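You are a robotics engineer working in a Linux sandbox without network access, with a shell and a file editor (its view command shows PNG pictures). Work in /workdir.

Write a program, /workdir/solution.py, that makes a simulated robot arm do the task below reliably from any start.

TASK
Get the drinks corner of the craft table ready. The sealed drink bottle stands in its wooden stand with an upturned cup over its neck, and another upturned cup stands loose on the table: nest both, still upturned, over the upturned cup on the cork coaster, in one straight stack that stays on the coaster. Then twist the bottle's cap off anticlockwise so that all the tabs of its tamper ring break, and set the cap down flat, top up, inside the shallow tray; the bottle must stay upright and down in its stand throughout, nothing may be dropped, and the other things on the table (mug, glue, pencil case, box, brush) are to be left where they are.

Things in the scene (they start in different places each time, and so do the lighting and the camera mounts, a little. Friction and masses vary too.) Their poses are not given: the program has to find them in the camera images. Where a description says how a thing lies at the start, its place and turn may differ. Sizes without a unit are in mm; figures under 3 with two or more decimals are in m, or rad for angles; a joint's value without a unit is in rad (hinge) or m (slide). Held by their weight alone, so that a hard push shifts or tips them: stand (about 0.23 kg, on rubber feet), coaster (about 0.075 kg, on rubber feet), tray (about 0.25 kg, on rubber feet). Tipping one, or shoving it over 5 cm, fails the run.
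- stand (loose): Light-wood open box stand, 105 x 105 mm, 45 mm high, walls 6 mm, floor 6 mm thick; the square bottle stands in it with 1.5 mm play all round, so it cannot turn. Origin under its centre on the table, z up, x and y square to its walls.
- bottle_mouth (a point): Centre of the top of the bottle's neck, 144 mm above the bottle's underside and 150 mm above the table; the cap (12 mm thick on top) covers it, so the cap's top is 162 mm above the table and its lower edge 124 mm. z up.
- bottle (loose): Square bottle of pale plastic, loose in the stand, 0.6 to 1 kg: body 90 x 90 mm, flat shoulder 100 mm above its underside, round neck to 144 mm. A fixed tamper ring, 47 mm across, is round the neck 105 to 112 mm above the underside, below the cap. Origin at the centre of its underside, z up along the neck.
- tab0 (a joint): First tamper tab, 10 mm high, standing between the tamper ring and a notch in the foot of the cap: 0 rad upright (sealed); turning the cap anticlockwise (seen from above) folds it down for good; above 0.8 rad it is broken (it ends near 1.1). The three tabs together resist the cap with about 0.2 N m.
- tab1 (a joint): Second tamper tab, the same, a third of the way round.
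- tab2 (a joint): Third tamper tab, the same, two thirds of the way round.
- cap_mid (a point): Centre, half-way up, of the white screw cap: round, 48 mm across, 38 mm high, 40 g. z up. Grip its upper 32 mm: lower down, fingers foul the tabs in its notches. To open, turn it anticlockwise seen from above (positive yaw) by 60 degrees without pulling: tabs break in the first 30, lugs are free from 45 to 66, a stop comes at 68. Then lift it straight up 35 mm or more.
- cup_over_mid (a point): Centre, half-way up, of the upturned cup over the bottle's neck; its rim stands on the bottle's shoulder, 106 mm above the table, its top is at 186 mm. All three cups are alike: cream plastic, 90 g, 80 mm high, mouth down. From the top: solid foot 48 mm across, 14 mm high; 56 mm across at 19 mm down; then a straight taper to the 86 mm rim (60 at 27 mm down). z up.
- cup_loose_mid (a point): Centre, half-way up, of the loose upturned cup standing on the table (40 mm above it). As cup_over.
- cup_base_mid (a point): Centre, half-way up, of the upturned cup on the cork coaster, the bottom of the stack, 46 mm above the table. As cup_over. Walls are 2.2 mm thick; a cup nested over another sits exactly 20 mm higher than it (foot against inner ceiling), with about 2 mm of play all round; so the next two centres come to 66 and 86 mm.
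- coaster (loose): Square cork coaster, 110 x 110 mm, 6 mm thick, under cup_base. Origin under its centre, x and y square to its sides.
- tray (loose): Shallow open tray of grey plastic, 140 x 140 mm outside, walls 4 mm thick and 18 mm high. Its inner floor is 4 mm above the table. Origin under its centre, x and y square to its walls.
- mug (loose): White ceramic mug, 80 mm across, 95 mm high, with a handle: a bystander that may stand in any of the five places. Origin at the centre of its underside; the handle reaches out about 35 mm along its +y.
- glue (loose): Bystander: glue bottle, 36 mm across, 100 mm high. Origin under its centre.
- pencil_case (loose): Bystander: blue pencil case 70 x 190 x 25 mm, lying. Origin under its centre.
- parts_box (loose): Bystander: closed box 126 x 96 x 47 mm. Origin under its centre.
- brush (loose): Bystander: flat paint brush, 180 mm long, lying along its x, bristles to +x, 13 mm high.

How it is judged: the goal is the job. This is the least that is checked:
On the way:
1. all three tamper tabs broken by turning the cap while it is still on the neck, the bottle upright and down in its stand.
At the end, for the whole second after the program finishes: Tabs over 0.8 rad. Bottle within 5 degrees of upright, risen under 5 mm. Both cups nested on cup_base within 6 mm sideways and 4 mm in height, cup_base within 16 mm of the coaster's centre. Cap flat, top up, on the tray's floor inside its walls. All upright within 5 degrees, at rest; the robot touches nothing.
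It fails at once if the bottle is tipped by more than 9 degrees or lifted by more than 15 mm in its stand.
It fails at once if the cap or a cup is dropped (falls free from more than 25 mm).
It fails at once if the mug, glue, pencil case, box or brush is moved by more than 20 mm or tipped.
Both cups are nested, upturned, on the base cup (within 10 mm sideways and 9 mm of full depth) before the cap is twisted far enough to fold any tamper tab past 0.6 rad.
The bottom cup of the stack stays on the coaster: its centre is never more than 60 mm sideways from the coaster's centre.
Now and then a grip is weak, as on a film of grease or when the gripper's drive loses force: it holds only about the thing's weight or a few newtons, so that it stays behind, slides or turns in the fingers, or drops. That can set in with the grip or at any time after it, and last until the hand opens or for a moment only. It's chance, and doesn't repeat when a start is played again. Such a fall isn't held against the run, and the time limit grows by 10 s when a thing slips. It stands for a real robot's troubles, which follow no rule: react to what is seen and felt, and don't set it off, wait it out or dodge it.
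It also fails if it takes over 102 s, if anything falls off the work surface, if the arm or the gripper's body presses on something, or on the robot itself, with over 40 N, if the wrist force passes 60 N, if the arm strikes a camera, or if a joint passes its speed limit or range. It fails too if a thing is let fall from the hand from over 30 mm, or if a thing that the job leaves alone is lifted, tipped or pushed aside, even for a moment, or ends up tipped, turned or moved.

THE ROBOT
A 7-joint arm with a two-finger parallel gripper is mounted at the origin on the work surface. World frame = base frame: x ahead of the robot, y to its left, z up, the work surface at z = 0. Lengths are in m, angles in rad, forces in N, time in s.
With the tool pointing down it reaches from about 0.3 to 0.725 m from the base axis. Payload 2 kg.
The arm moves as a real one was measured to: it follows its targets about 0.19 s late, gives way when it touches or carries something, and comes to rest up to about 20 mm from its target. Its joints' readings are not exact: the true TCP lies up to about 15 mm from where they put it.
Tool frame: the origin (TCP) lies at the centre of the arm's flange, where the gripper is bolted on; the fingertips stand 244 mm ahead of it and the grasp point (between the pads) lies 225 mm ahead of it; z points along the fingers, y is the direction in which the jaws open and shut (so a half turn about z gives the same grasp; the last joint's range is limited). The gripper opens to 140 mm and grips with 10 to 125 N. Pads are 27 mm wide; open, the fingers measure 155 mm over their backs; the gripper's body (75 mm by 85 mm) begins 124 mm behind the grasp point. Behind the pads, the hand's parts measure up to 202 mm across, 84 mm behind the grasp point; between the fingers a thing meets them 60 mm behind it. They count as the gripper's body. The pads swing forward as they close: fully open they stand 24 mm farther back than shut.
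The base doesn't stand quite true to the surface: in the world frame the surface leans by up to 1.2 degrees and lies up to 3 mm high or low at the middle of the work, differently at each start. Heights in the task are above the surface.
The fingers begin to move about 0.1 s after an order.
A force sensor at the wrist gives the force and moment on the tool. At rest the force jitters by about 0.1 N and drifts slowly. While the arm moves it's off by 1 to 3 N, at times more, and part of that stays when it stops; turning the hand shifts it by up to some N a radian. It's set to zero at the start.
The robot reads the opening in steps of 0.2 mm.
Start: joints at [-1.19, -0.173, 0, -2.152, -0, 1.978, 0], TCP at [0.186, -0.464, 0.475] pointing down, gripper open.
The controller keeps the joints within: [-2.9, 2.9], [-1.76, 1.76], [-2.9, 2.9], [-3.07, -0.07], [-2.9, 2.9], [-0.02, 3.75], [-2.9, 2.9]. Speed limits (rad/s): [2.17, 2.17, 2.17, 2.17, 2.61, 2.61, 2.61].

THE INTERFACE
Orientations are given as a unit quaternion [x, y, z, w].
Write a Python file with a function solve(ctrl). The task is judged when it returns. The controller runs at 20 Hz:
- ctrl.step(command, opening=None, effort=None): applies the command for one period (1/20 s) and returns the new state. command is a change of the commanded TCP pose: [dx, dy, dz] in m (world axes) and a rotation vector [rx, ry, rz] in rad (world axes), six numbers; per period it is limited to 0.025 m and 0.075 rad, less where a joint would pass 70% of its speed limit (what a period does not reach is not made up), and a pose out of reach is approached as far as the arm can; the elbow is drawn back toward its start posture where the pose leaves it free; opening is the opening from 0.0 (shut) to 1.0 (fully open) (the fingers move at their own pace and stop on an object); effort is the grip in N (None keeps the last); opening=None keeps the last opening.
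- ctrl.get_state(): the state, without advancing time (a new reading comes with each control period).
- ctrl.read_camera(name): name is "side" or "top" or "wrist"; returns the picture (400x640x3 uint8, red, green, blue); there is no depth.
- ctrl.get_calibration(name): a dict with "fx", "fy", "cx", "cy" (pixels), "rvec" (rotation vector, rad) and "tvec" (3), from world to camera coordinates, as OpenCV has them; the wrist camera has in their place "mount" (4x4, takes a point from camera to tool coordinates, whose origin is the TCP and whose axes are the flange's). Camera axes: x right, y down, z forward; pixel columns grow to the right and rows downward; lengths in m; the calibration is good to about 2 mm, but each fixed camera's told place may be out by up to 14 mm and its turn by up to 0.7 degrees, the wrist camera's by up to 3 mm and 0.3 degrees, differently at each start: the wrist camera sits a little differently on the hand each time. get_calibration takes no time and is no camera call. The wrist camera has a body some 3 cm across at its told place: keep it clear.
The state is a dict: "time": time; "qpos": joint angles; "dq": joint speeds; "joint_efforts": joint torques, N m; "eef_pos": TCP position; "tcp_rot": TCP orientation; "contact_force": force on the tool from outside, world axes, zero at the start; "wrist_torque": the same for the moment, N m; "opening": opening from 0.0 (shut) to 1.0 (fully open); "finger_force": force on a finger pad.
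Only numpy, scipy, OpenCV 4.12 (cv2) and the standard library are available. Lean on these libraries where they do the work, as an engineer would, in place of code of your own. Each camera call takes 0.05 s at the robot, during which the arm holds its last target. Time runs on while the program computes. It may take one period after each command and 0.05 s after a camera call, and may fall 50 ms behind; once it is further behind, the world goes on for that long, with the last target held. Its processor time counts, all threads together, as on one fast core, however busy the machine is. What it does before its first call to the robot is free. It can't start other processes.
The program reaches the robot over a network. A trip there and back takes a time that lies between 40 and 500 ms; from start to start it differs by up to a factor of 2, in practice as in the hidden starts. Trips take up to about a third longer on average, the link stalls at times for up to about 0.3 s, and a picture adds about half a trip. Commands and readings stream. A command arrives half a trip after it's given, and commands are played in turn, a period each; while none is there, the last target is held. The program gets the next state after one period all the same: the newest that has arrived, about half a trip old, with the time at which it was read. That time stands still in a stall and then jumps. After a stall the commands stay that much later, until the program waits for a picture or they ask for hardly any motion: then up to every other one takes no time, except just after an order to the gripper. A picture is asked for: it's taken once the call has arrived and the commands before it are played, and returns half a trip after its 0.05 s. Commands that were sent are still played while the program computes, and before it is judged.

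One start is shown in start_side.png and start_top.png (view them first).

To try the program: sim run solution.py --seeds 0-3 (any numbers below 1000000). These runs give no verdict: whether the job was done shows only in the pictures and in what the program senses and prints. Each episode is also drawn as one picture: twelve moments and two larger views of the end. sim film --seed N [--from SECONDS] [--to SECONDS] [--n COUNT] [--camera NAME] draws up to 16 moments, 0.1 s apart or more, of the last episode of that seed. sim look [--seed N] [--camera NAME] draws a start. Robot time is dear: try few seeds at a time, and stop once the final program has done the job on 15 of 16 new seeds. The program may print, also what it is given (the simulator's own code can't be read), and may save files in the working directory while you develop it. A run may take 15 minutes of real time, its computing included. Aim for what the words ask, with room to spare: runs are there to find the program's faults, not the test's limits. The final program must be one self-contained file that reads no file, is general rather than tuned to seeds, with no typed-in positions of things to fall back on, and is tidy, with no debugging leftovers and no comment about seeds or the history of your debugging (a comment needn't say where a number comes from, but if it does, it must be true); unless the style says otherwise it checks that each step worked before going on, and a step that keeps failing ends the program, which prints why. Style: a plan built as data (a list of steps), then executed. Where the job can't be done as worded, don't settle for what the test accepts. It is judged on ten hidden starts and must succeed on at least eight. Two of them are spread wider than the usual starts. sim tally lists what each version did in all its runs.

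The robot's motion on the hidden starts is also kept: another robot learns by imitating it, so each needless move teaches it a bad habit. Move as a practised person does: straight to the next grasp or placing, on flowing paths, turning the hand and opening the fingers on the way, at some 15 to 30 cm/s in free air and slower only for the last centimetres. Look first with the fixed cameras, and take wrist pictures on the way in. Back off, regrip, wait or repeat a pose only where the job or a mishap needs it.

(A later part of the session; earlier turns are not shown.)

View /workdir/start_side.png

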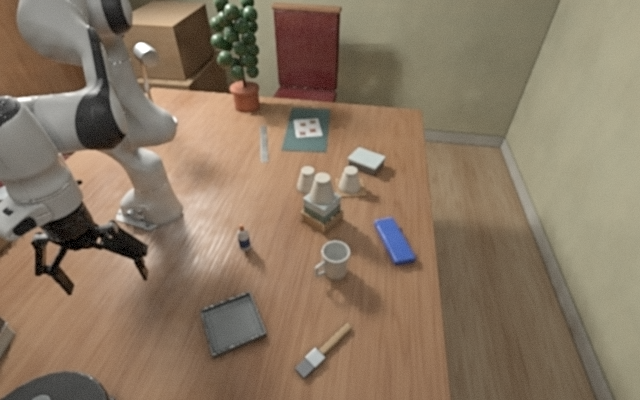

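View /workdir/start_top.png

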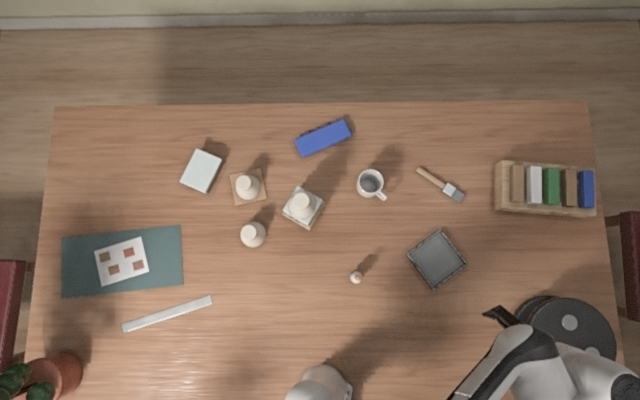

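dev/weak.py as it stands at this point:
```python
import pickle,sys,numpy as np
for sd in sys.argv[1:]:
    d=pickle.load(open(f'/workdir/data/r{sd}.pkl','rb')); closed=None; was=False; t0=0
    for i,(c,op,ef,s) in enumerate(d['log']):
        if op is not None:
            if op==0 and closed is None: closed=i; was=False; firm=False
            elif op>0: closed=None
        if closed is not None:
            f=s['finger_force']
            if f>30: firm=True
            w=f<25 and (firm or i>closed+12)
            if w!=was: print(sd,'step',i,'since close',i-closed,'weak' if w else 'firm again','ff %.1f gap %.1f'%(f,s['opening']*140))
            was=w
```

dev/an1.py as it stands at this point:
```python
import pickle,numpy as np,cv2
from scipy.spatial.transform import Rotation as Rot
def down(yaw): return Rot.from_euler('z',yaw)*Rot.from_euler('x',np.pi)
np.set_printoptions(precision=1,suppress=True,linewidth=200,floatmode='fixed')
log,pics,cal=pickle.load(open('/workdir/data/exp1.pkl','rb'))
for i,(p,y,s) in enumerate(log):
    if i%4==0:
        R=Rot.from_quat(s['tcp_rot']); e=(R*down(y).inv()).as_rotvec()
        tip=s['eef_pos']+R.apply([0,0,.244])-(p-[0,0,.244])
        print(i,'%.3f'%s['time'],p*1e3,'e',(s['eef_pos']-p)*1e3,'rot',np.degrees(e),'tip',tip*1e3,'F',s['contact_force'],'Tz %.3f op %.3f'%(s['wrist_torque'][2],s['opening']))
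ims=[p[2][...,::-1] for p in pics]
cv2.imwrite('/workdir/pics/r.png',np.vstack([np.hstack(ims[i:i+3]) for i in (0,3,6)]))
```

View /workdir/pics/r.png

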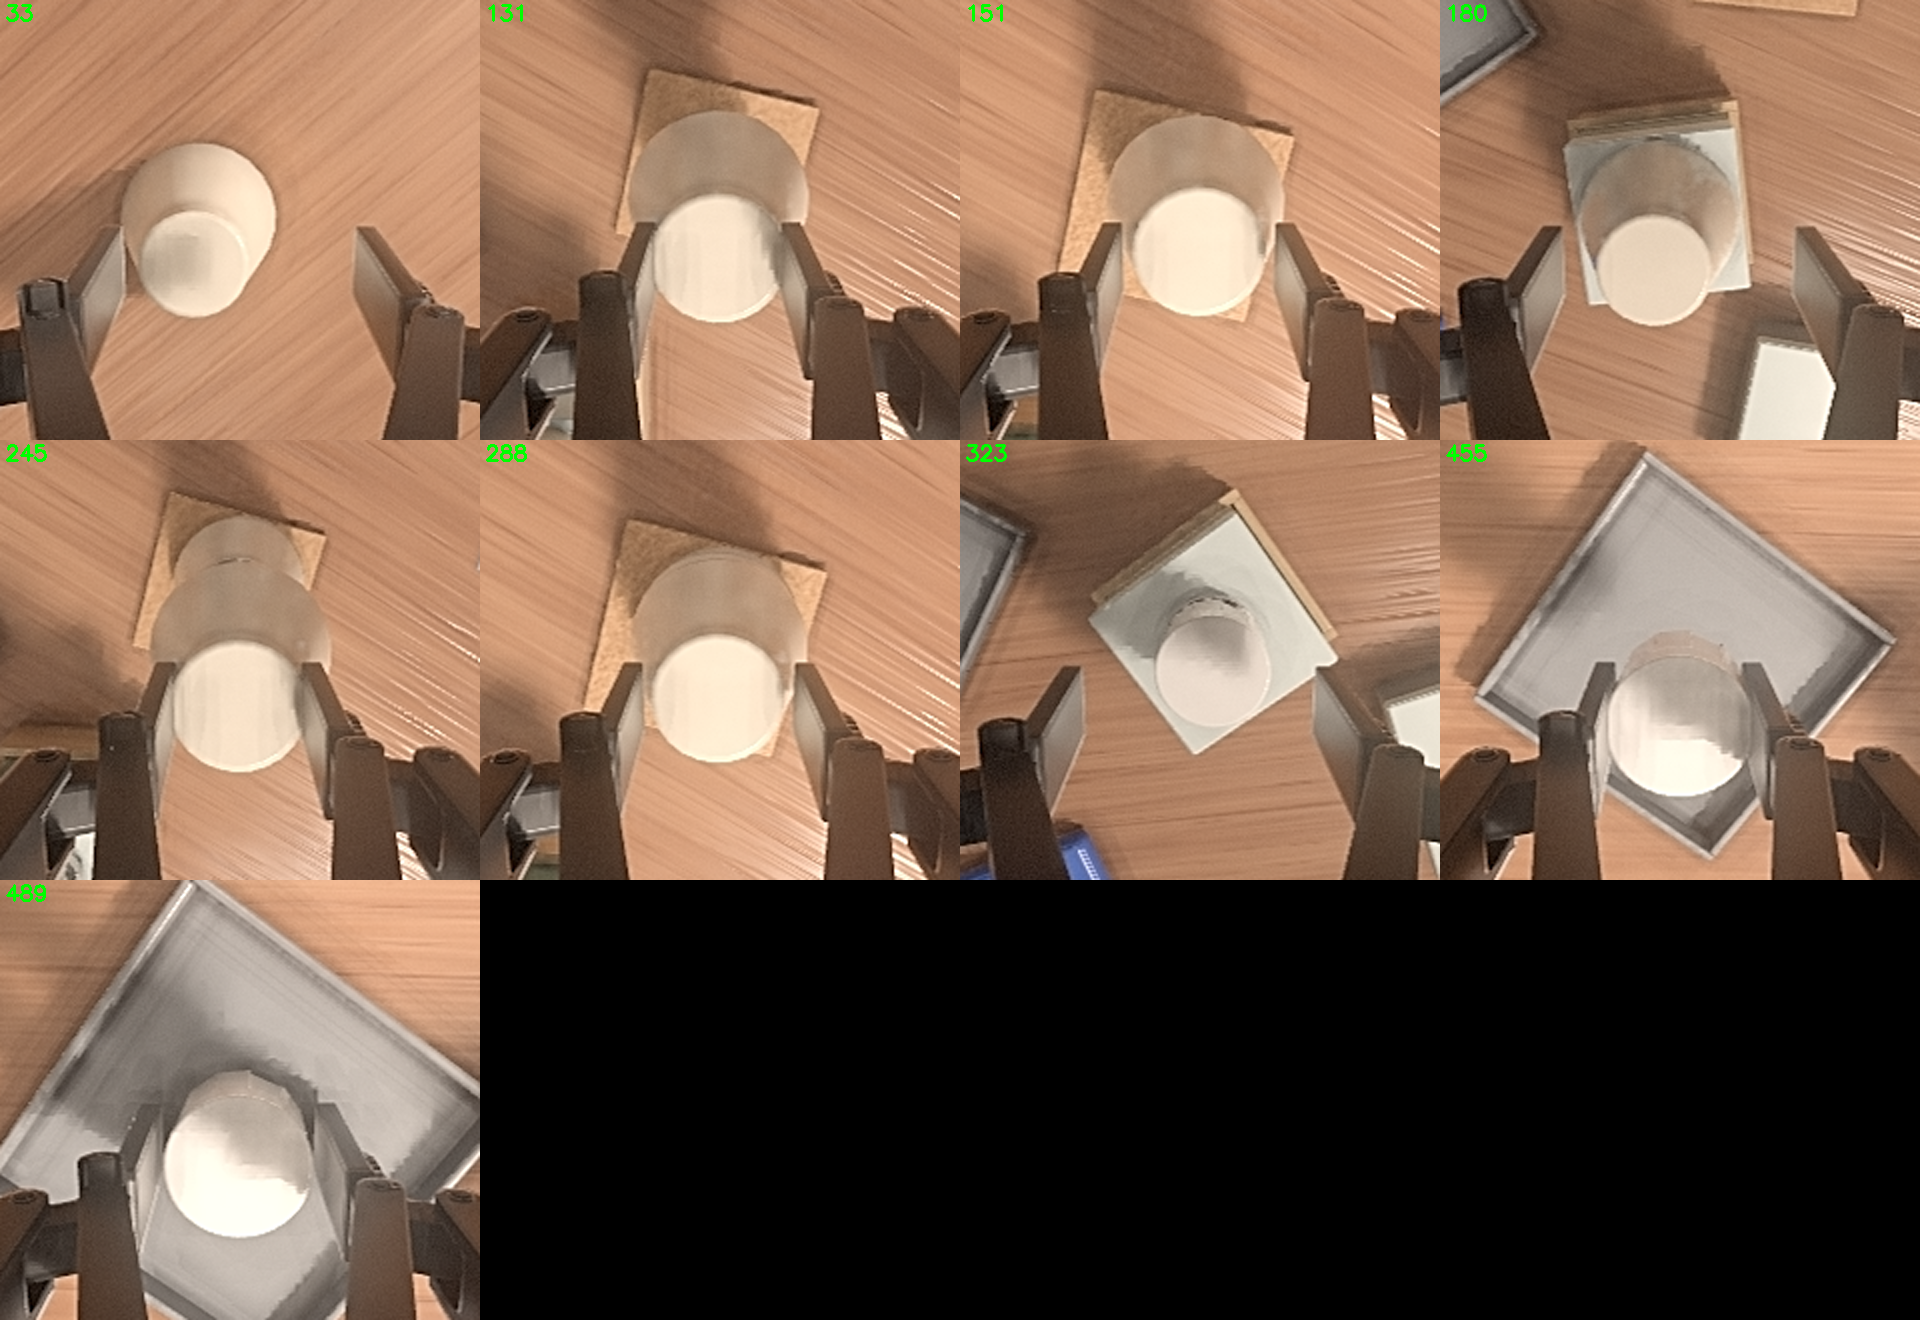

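```bash
cd /workdir; cat > dev/t4.py <<'E'
import pickle,sys
exec(open('solution.py').read())
np.set_printoptions(precision=1,suppress=True,linewidth=220,floatmode='fixed')
def draw(v,im,outline,pose,k=3):
    p,t=outline(v.camera,pose); uv=v.camera.project(pose.carry(p)); sh=v.shows(uv[None])[0]
    c=uv.mean(0).astype(int); x0,y0=c[0]-70,c[1]-70
    o=cv2.resize(cv2.getRectSubPix(np.ascontiguousarray(im[...,::-1]),(140,140),(x0+69.5,y0+69.5)),None,fx=k,fy=k,interpolation=cv2.INTER_CUBIC)
    for (u,w),s in zip(uv,sh): cv2.circle(o,(int((u-x0+.5)*k),int((w-y0+.5)*k)),1,(0,200,0) if s else (0,0,255),-1)
    return o
def capped(camera,pose):
    p,t=CAP_OUTLINE(camera,pose); k=p[:,2]==0
    s,n=square(BOTTLE_SIDE,0,np.linspace(-.9,.9,18)); s=s+(SHOULDER_TOP-CAP_TOP)*UP
    c=inset(camera.project(pose.carry(s)),camera.project(pose.carry(p)))<-3
    return np.vstack([p[k],s[c]]),np.vstack([t[k],np.cross(UP,n[c])])
outs=[]
for sd in range(1,17):
    d=pickle.load(open(f'data/r{sd}.pkl','rb')); L=d['log']; N=d['notes']
    lay=find_layout(d['pics'][0][4],Camera.from_calibration(d['cal']['top'])); cam=calibrate_on_pads(d['pics'][1][4],Camera.from_calibration(d['cal']['wrist']))
    close=[i for i,l in enumerate(L) if l[1]==0 and l[2]==60][0]; i,n,a,b,im=[p for p in d['pics'] if p[0]<close][-1]
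    R=Rotation.from_quat(b['tcp_rot']).as_matrix(); p=.15*a['eef_pos']+.85*b['eef_pos']; v=View(im,cam.moved(R,p)); gap=b['opening']*.14
    for sg in (1,-1): v.hide(np.array([[x,sg*y,z] for x in (-.0135,.0135) for y in (gap/2,gap/2+.0075) for z in (.15,fingertip_reach(gap))])@R.T+p)
    ax=N[close][2]; prior=Pose(N[i-1][0]-.035*UP,Rotation.from_rotvec(np.cross(UP,ax))*lay['cap'].turn); used=N[close][0]+.024*ax
    P,q=v.fit(capped,v.search(capped,prior,.025),[.01,.01,.015,.008,.008,.08])
    P2,q2=v.fit(CAP_OUTLINE,P,[.003,.003,.003,.002,.002,0])
    yaw=np.unwrap([np.arctan2(*Rotation.from_quat(l[3]['tcp_rot']).apply([1,0,0])[1::-1]) for l in L[close:close+80]]); yaw=np.degrees(yaw-yaw[0])
    T=np.array([l[3]['wrist_torque'][2] for l in L[close:close+80]]); T-=np.mean([l[3]['wrist_torque'][2] for l in L[close-5:close]]); Fz=np.array([l[3]['contact_force'][2] for l in L[close-8:close+90]]); Fz-=Fz[:8].mean()
    hard=np.where(T<-.1)[0]
    print(sd,'new-prior',(P.top-prior.top)*1e3,'old-prior',(used-prior.top)*1e3,'caponly-new',(P2.top-P.top)*1e3,'dtilt',np.degrees(P.axis-ax)[:2],'q %.2f %.2f'%(q,q2),'| Tmin %.2f'%T.min(),'hard',yaw[hard[[0,-1]]] if len(hard) else None,'after %.2f'%T[(yaw>36)].min(),'Fz %.1f %.1f'%(Fz.min(),Fz.max()))
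    outs.append(draw(v,im,capped,P))
cv2.imwrite('pics/r.png',np.vstack([np.hstack(outs[i:i+4]) for i in range(0,16,4)]))
E
python3 dev/t4.py
```

View /workdir/pics/r.png

```text
1 new-prior [-0.6  2.0 -0.4] old-prior [ 0.5  1.3 -2.9] caponly-new [-0.3 -0.3  0.9] dtilt [ 0.0 -0.6] q 0.82 0.64 | Tmin -0.20 hard [ 3.6 27.4] after -0.04 Fz -1.2 4.3
2 new-prior [ 0.8 -0.5 -1.5] old-prior [ 0.6 -1.7 -3.1] caponly-new [ 0.2 -0.1 -0.6] dtilt [0.4 0.1] q 0.93 0.70 | Tmin -0.22 hard [ 4.5 24.9] after -0.06 Fz -1.2 6.9
3 new-prior [0.3 2.6 2.3] old-prior [-0.9  0.4  4.2] caponly-new [-0.4 -0.3  1.1] dtilt [-0.1 -1.0] q 0.94 0.72 | Tmin -0.21 hard [ 5.2 26.8] after -0.03 Fz -0.7 4.4
4 new-prior [-0.4  0.6  3.0] old-prior [ 0.0 -2.4 -0.5] caponly-new [ 0.7 -0.8 -1.8] dtilt [ 0.5 -0.3] q 0.87 0.78 | Tmin -0.23 hard [ 4.4 23.3] after -0.05 Fz -1.6 3.6
5 new-prior [ 0.5  1.7 -2.3] old-prior [ 1.7  0.4 -3.5] caponly-new [ 0.6 -0.4 -1.4] dtilt [-0.0 -1.2] q 0.94 0.86 | Tmin -0.20 hard [ 3.6 25.3] after -0.02 Fz -1.5 2.9
6 new-prior [-1.2  1.8  1.7] old-prior [0.1 0.5 0.3] caponly-new [ 0.6 -0.1 -1.1] dtilt [ 0.3 -0.4] q 0.81 0.82 | Tmin -0.23 hard [ 4.2 27.4] after -0.10 Fz -1.4 4.1
7 new-prior [0.2 1.2 1.3] old-prior [1.2 1.1 1.4] caponly-new [ 0.0  0.0 -0.1] dtilt [ 0.4 -0.0] q 0.86 0.76 | Tmin -0.03 hard None after -0.03 Fz -0.9 3.8
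8 new-prior [ 0.4  2.4 -0.6] old-prior [0.6 1.5 0.0] caponly-new [ 0.2 -0.3  0.2] dtilt [ 0.6 -1.0] q 0.90 0.77 | Tmin -0.22 hard [ 3.6 26.4] after -0.02 Fz -1.3 5.4
9 new-prior [-0.9 -0.2  3.4] old-prior [ 8.0 -5.8 -5.3] caponly-new [ 0.2 -0.8 -1.0] dtilt [ 0.3 -0.8] q 0.87 0.72 | Tmin -0.25 hard [ 4.3 59.2] after -0.18 Fz -1.6 6.4
10 new-prior [ 1.9  1.0 -0.2] old-prior [ 1.6 -0.3 -1.9] caponly-new [ 0.4 -0.3 -1.3] dtilt [ 0.2 -0.4] q 0.92 0.73 | Tmin -0.22 hard [ 2.8 24.2] after -0.03 Fz -1.5 4.1
11 new-prior [1.5 1.5 0.8] old-prior [2.3 2.0 0.1] caponly-new [ 0.1 -0.2 -0.1] dtilt [-0.1 -0.7] q 0.84 0.75 | Tmin -0.21 hard [ 4.7 27.8] after -0.05 Fz -1.1 4.0
12 new-prior [ 1.1  1.4 -1.8] old-prior [ 1.4 -0.2 -4.2] caponly-new [ 0.5 -0.2 -1.6] dtilt [ 0.0 -0.5] q 0.96 0.91 | Tmin -0.21 hard [ 3.6 27.4] after -0.05 Fz -1.7 2.3
13 new-prior [-0.9  3.7 -2.2] old-prior [ 0.2  3.4 -4.2] caponly-new [ 0.7  0.1 -1.7] dtilt [ 0.2 -0.5] q 0.92 0.83 | Tmin -0.20 hard [ 7.2 27.4] after -0.02 Fz -1.2 3.4
14 new-prior [ 3.1  0.1 -3.2] old-prior [ 2.4 -0.1 -5.3] caponly-new [ 0.4 -0.3 -1.3] dtilt [-0.4 -0.5] q 0.83 0.75 | Tmin -0.22 hard [ 4.4 26.3] after -0.05 Fz -1.8 3.3
15 new-prior [ 1.7  0.1 -2.4] old-prior [ 2.6  0.7 -4.4] caponly-new [ 0.6 -0.2 -1.2] dtilt [-0.1 -0.4] q 0.95 0.82 | Tmin -0.20 hard [ 4.7 26.6] after -0.05 Fz -1.2 3.9
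16 new-prior [ 0.2 -2.2 -0.5] old-prior [-0.2 -1.4 -1.1] caponly-new [ 0.3 -0.1 -0.4] dtilt [ 0.3 -0.2] q 0.91 0.79 | Tmin -0.21 hard [ 3.8 27.2] after -0.03 Fz -1.1 3.5
```

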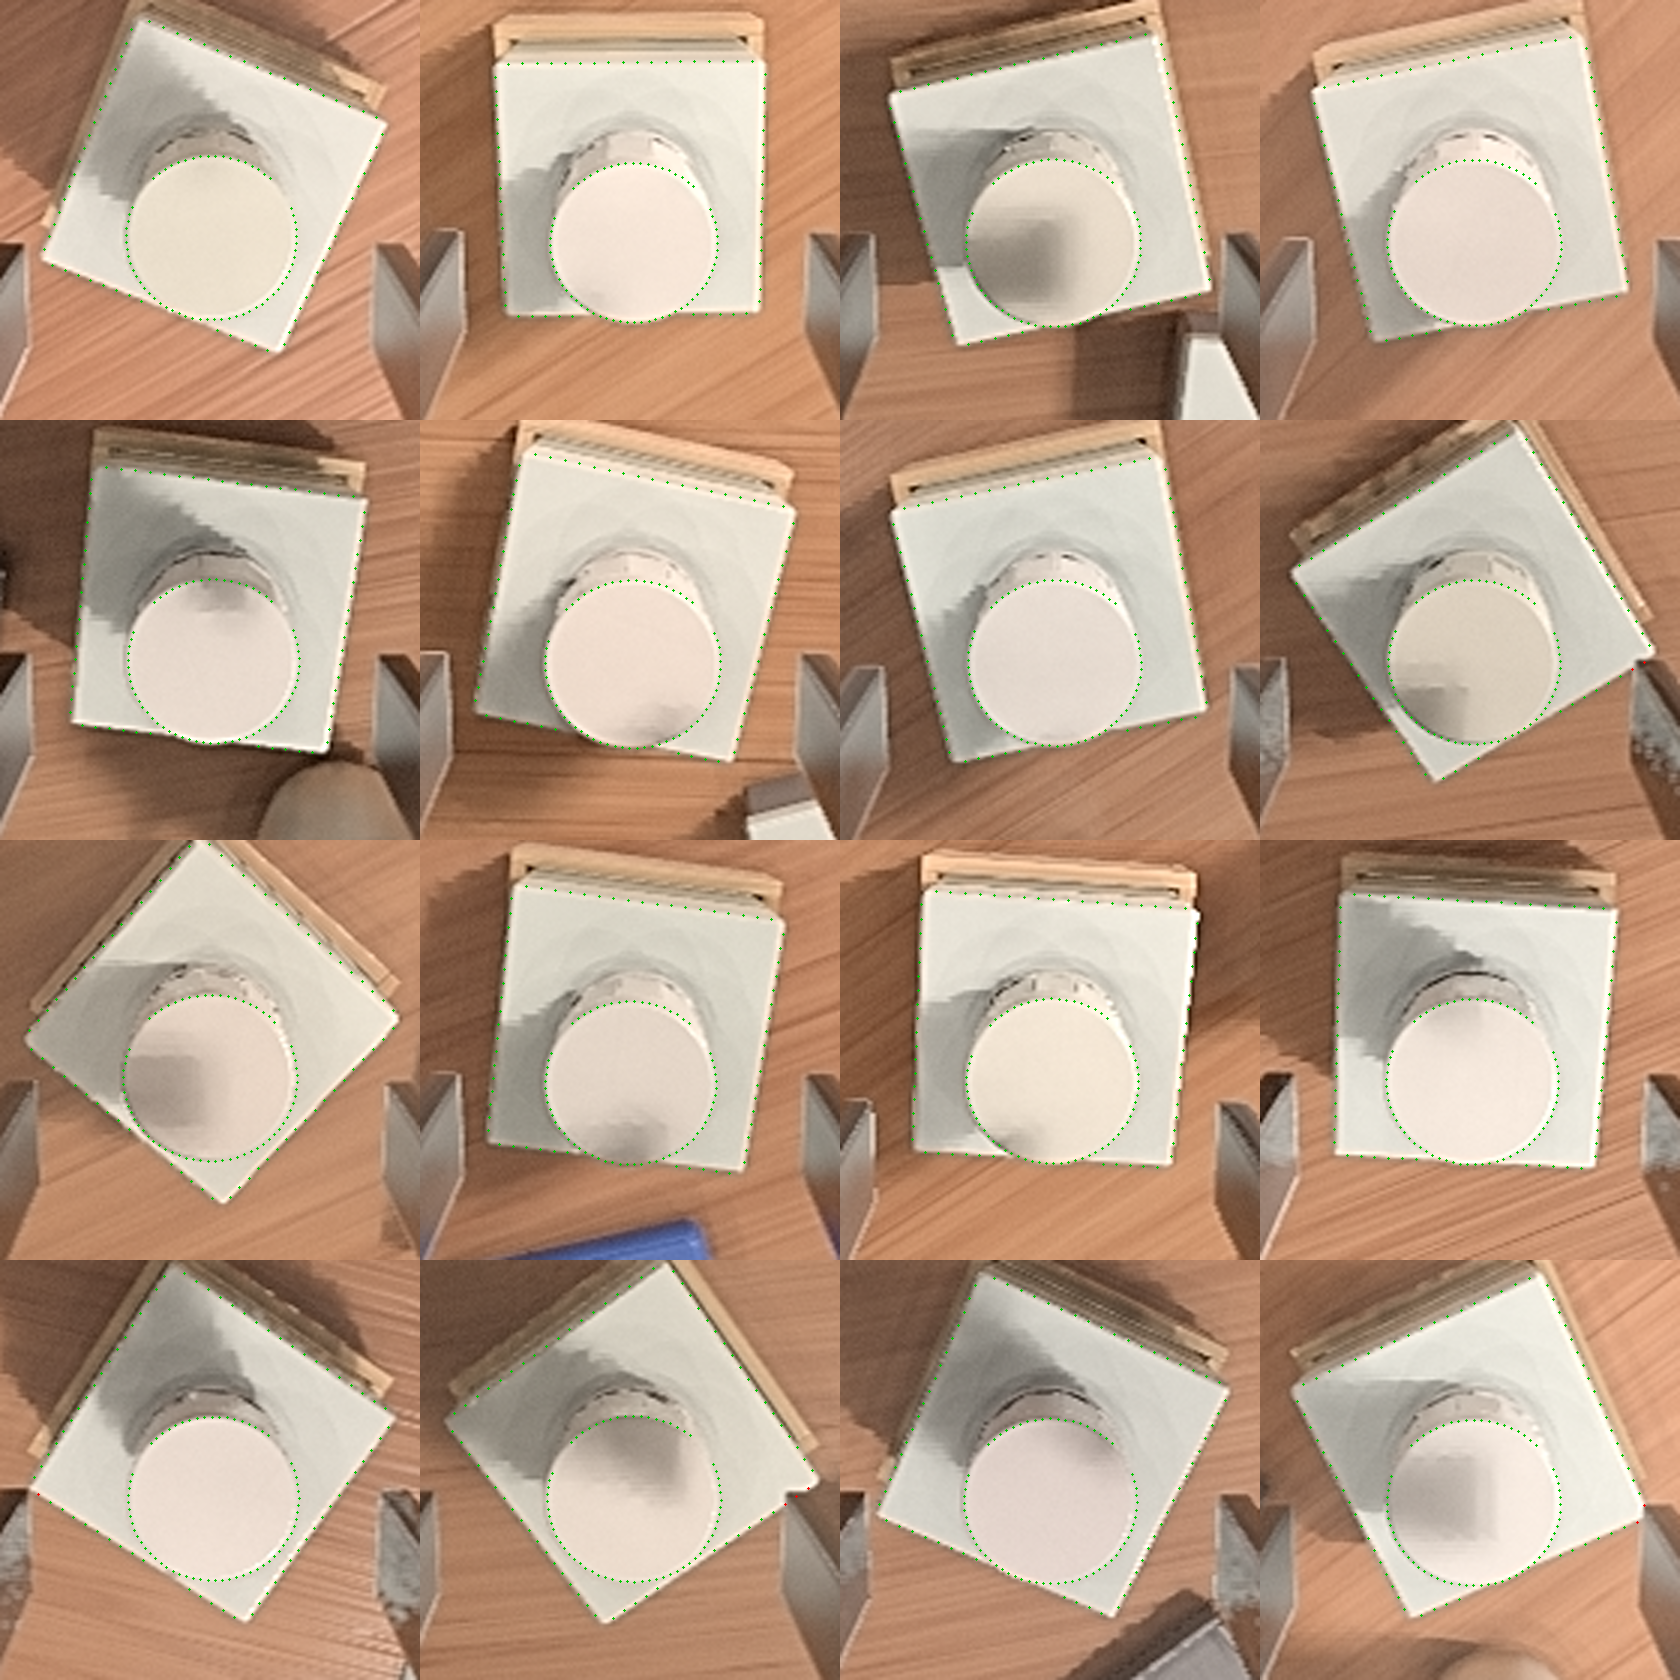

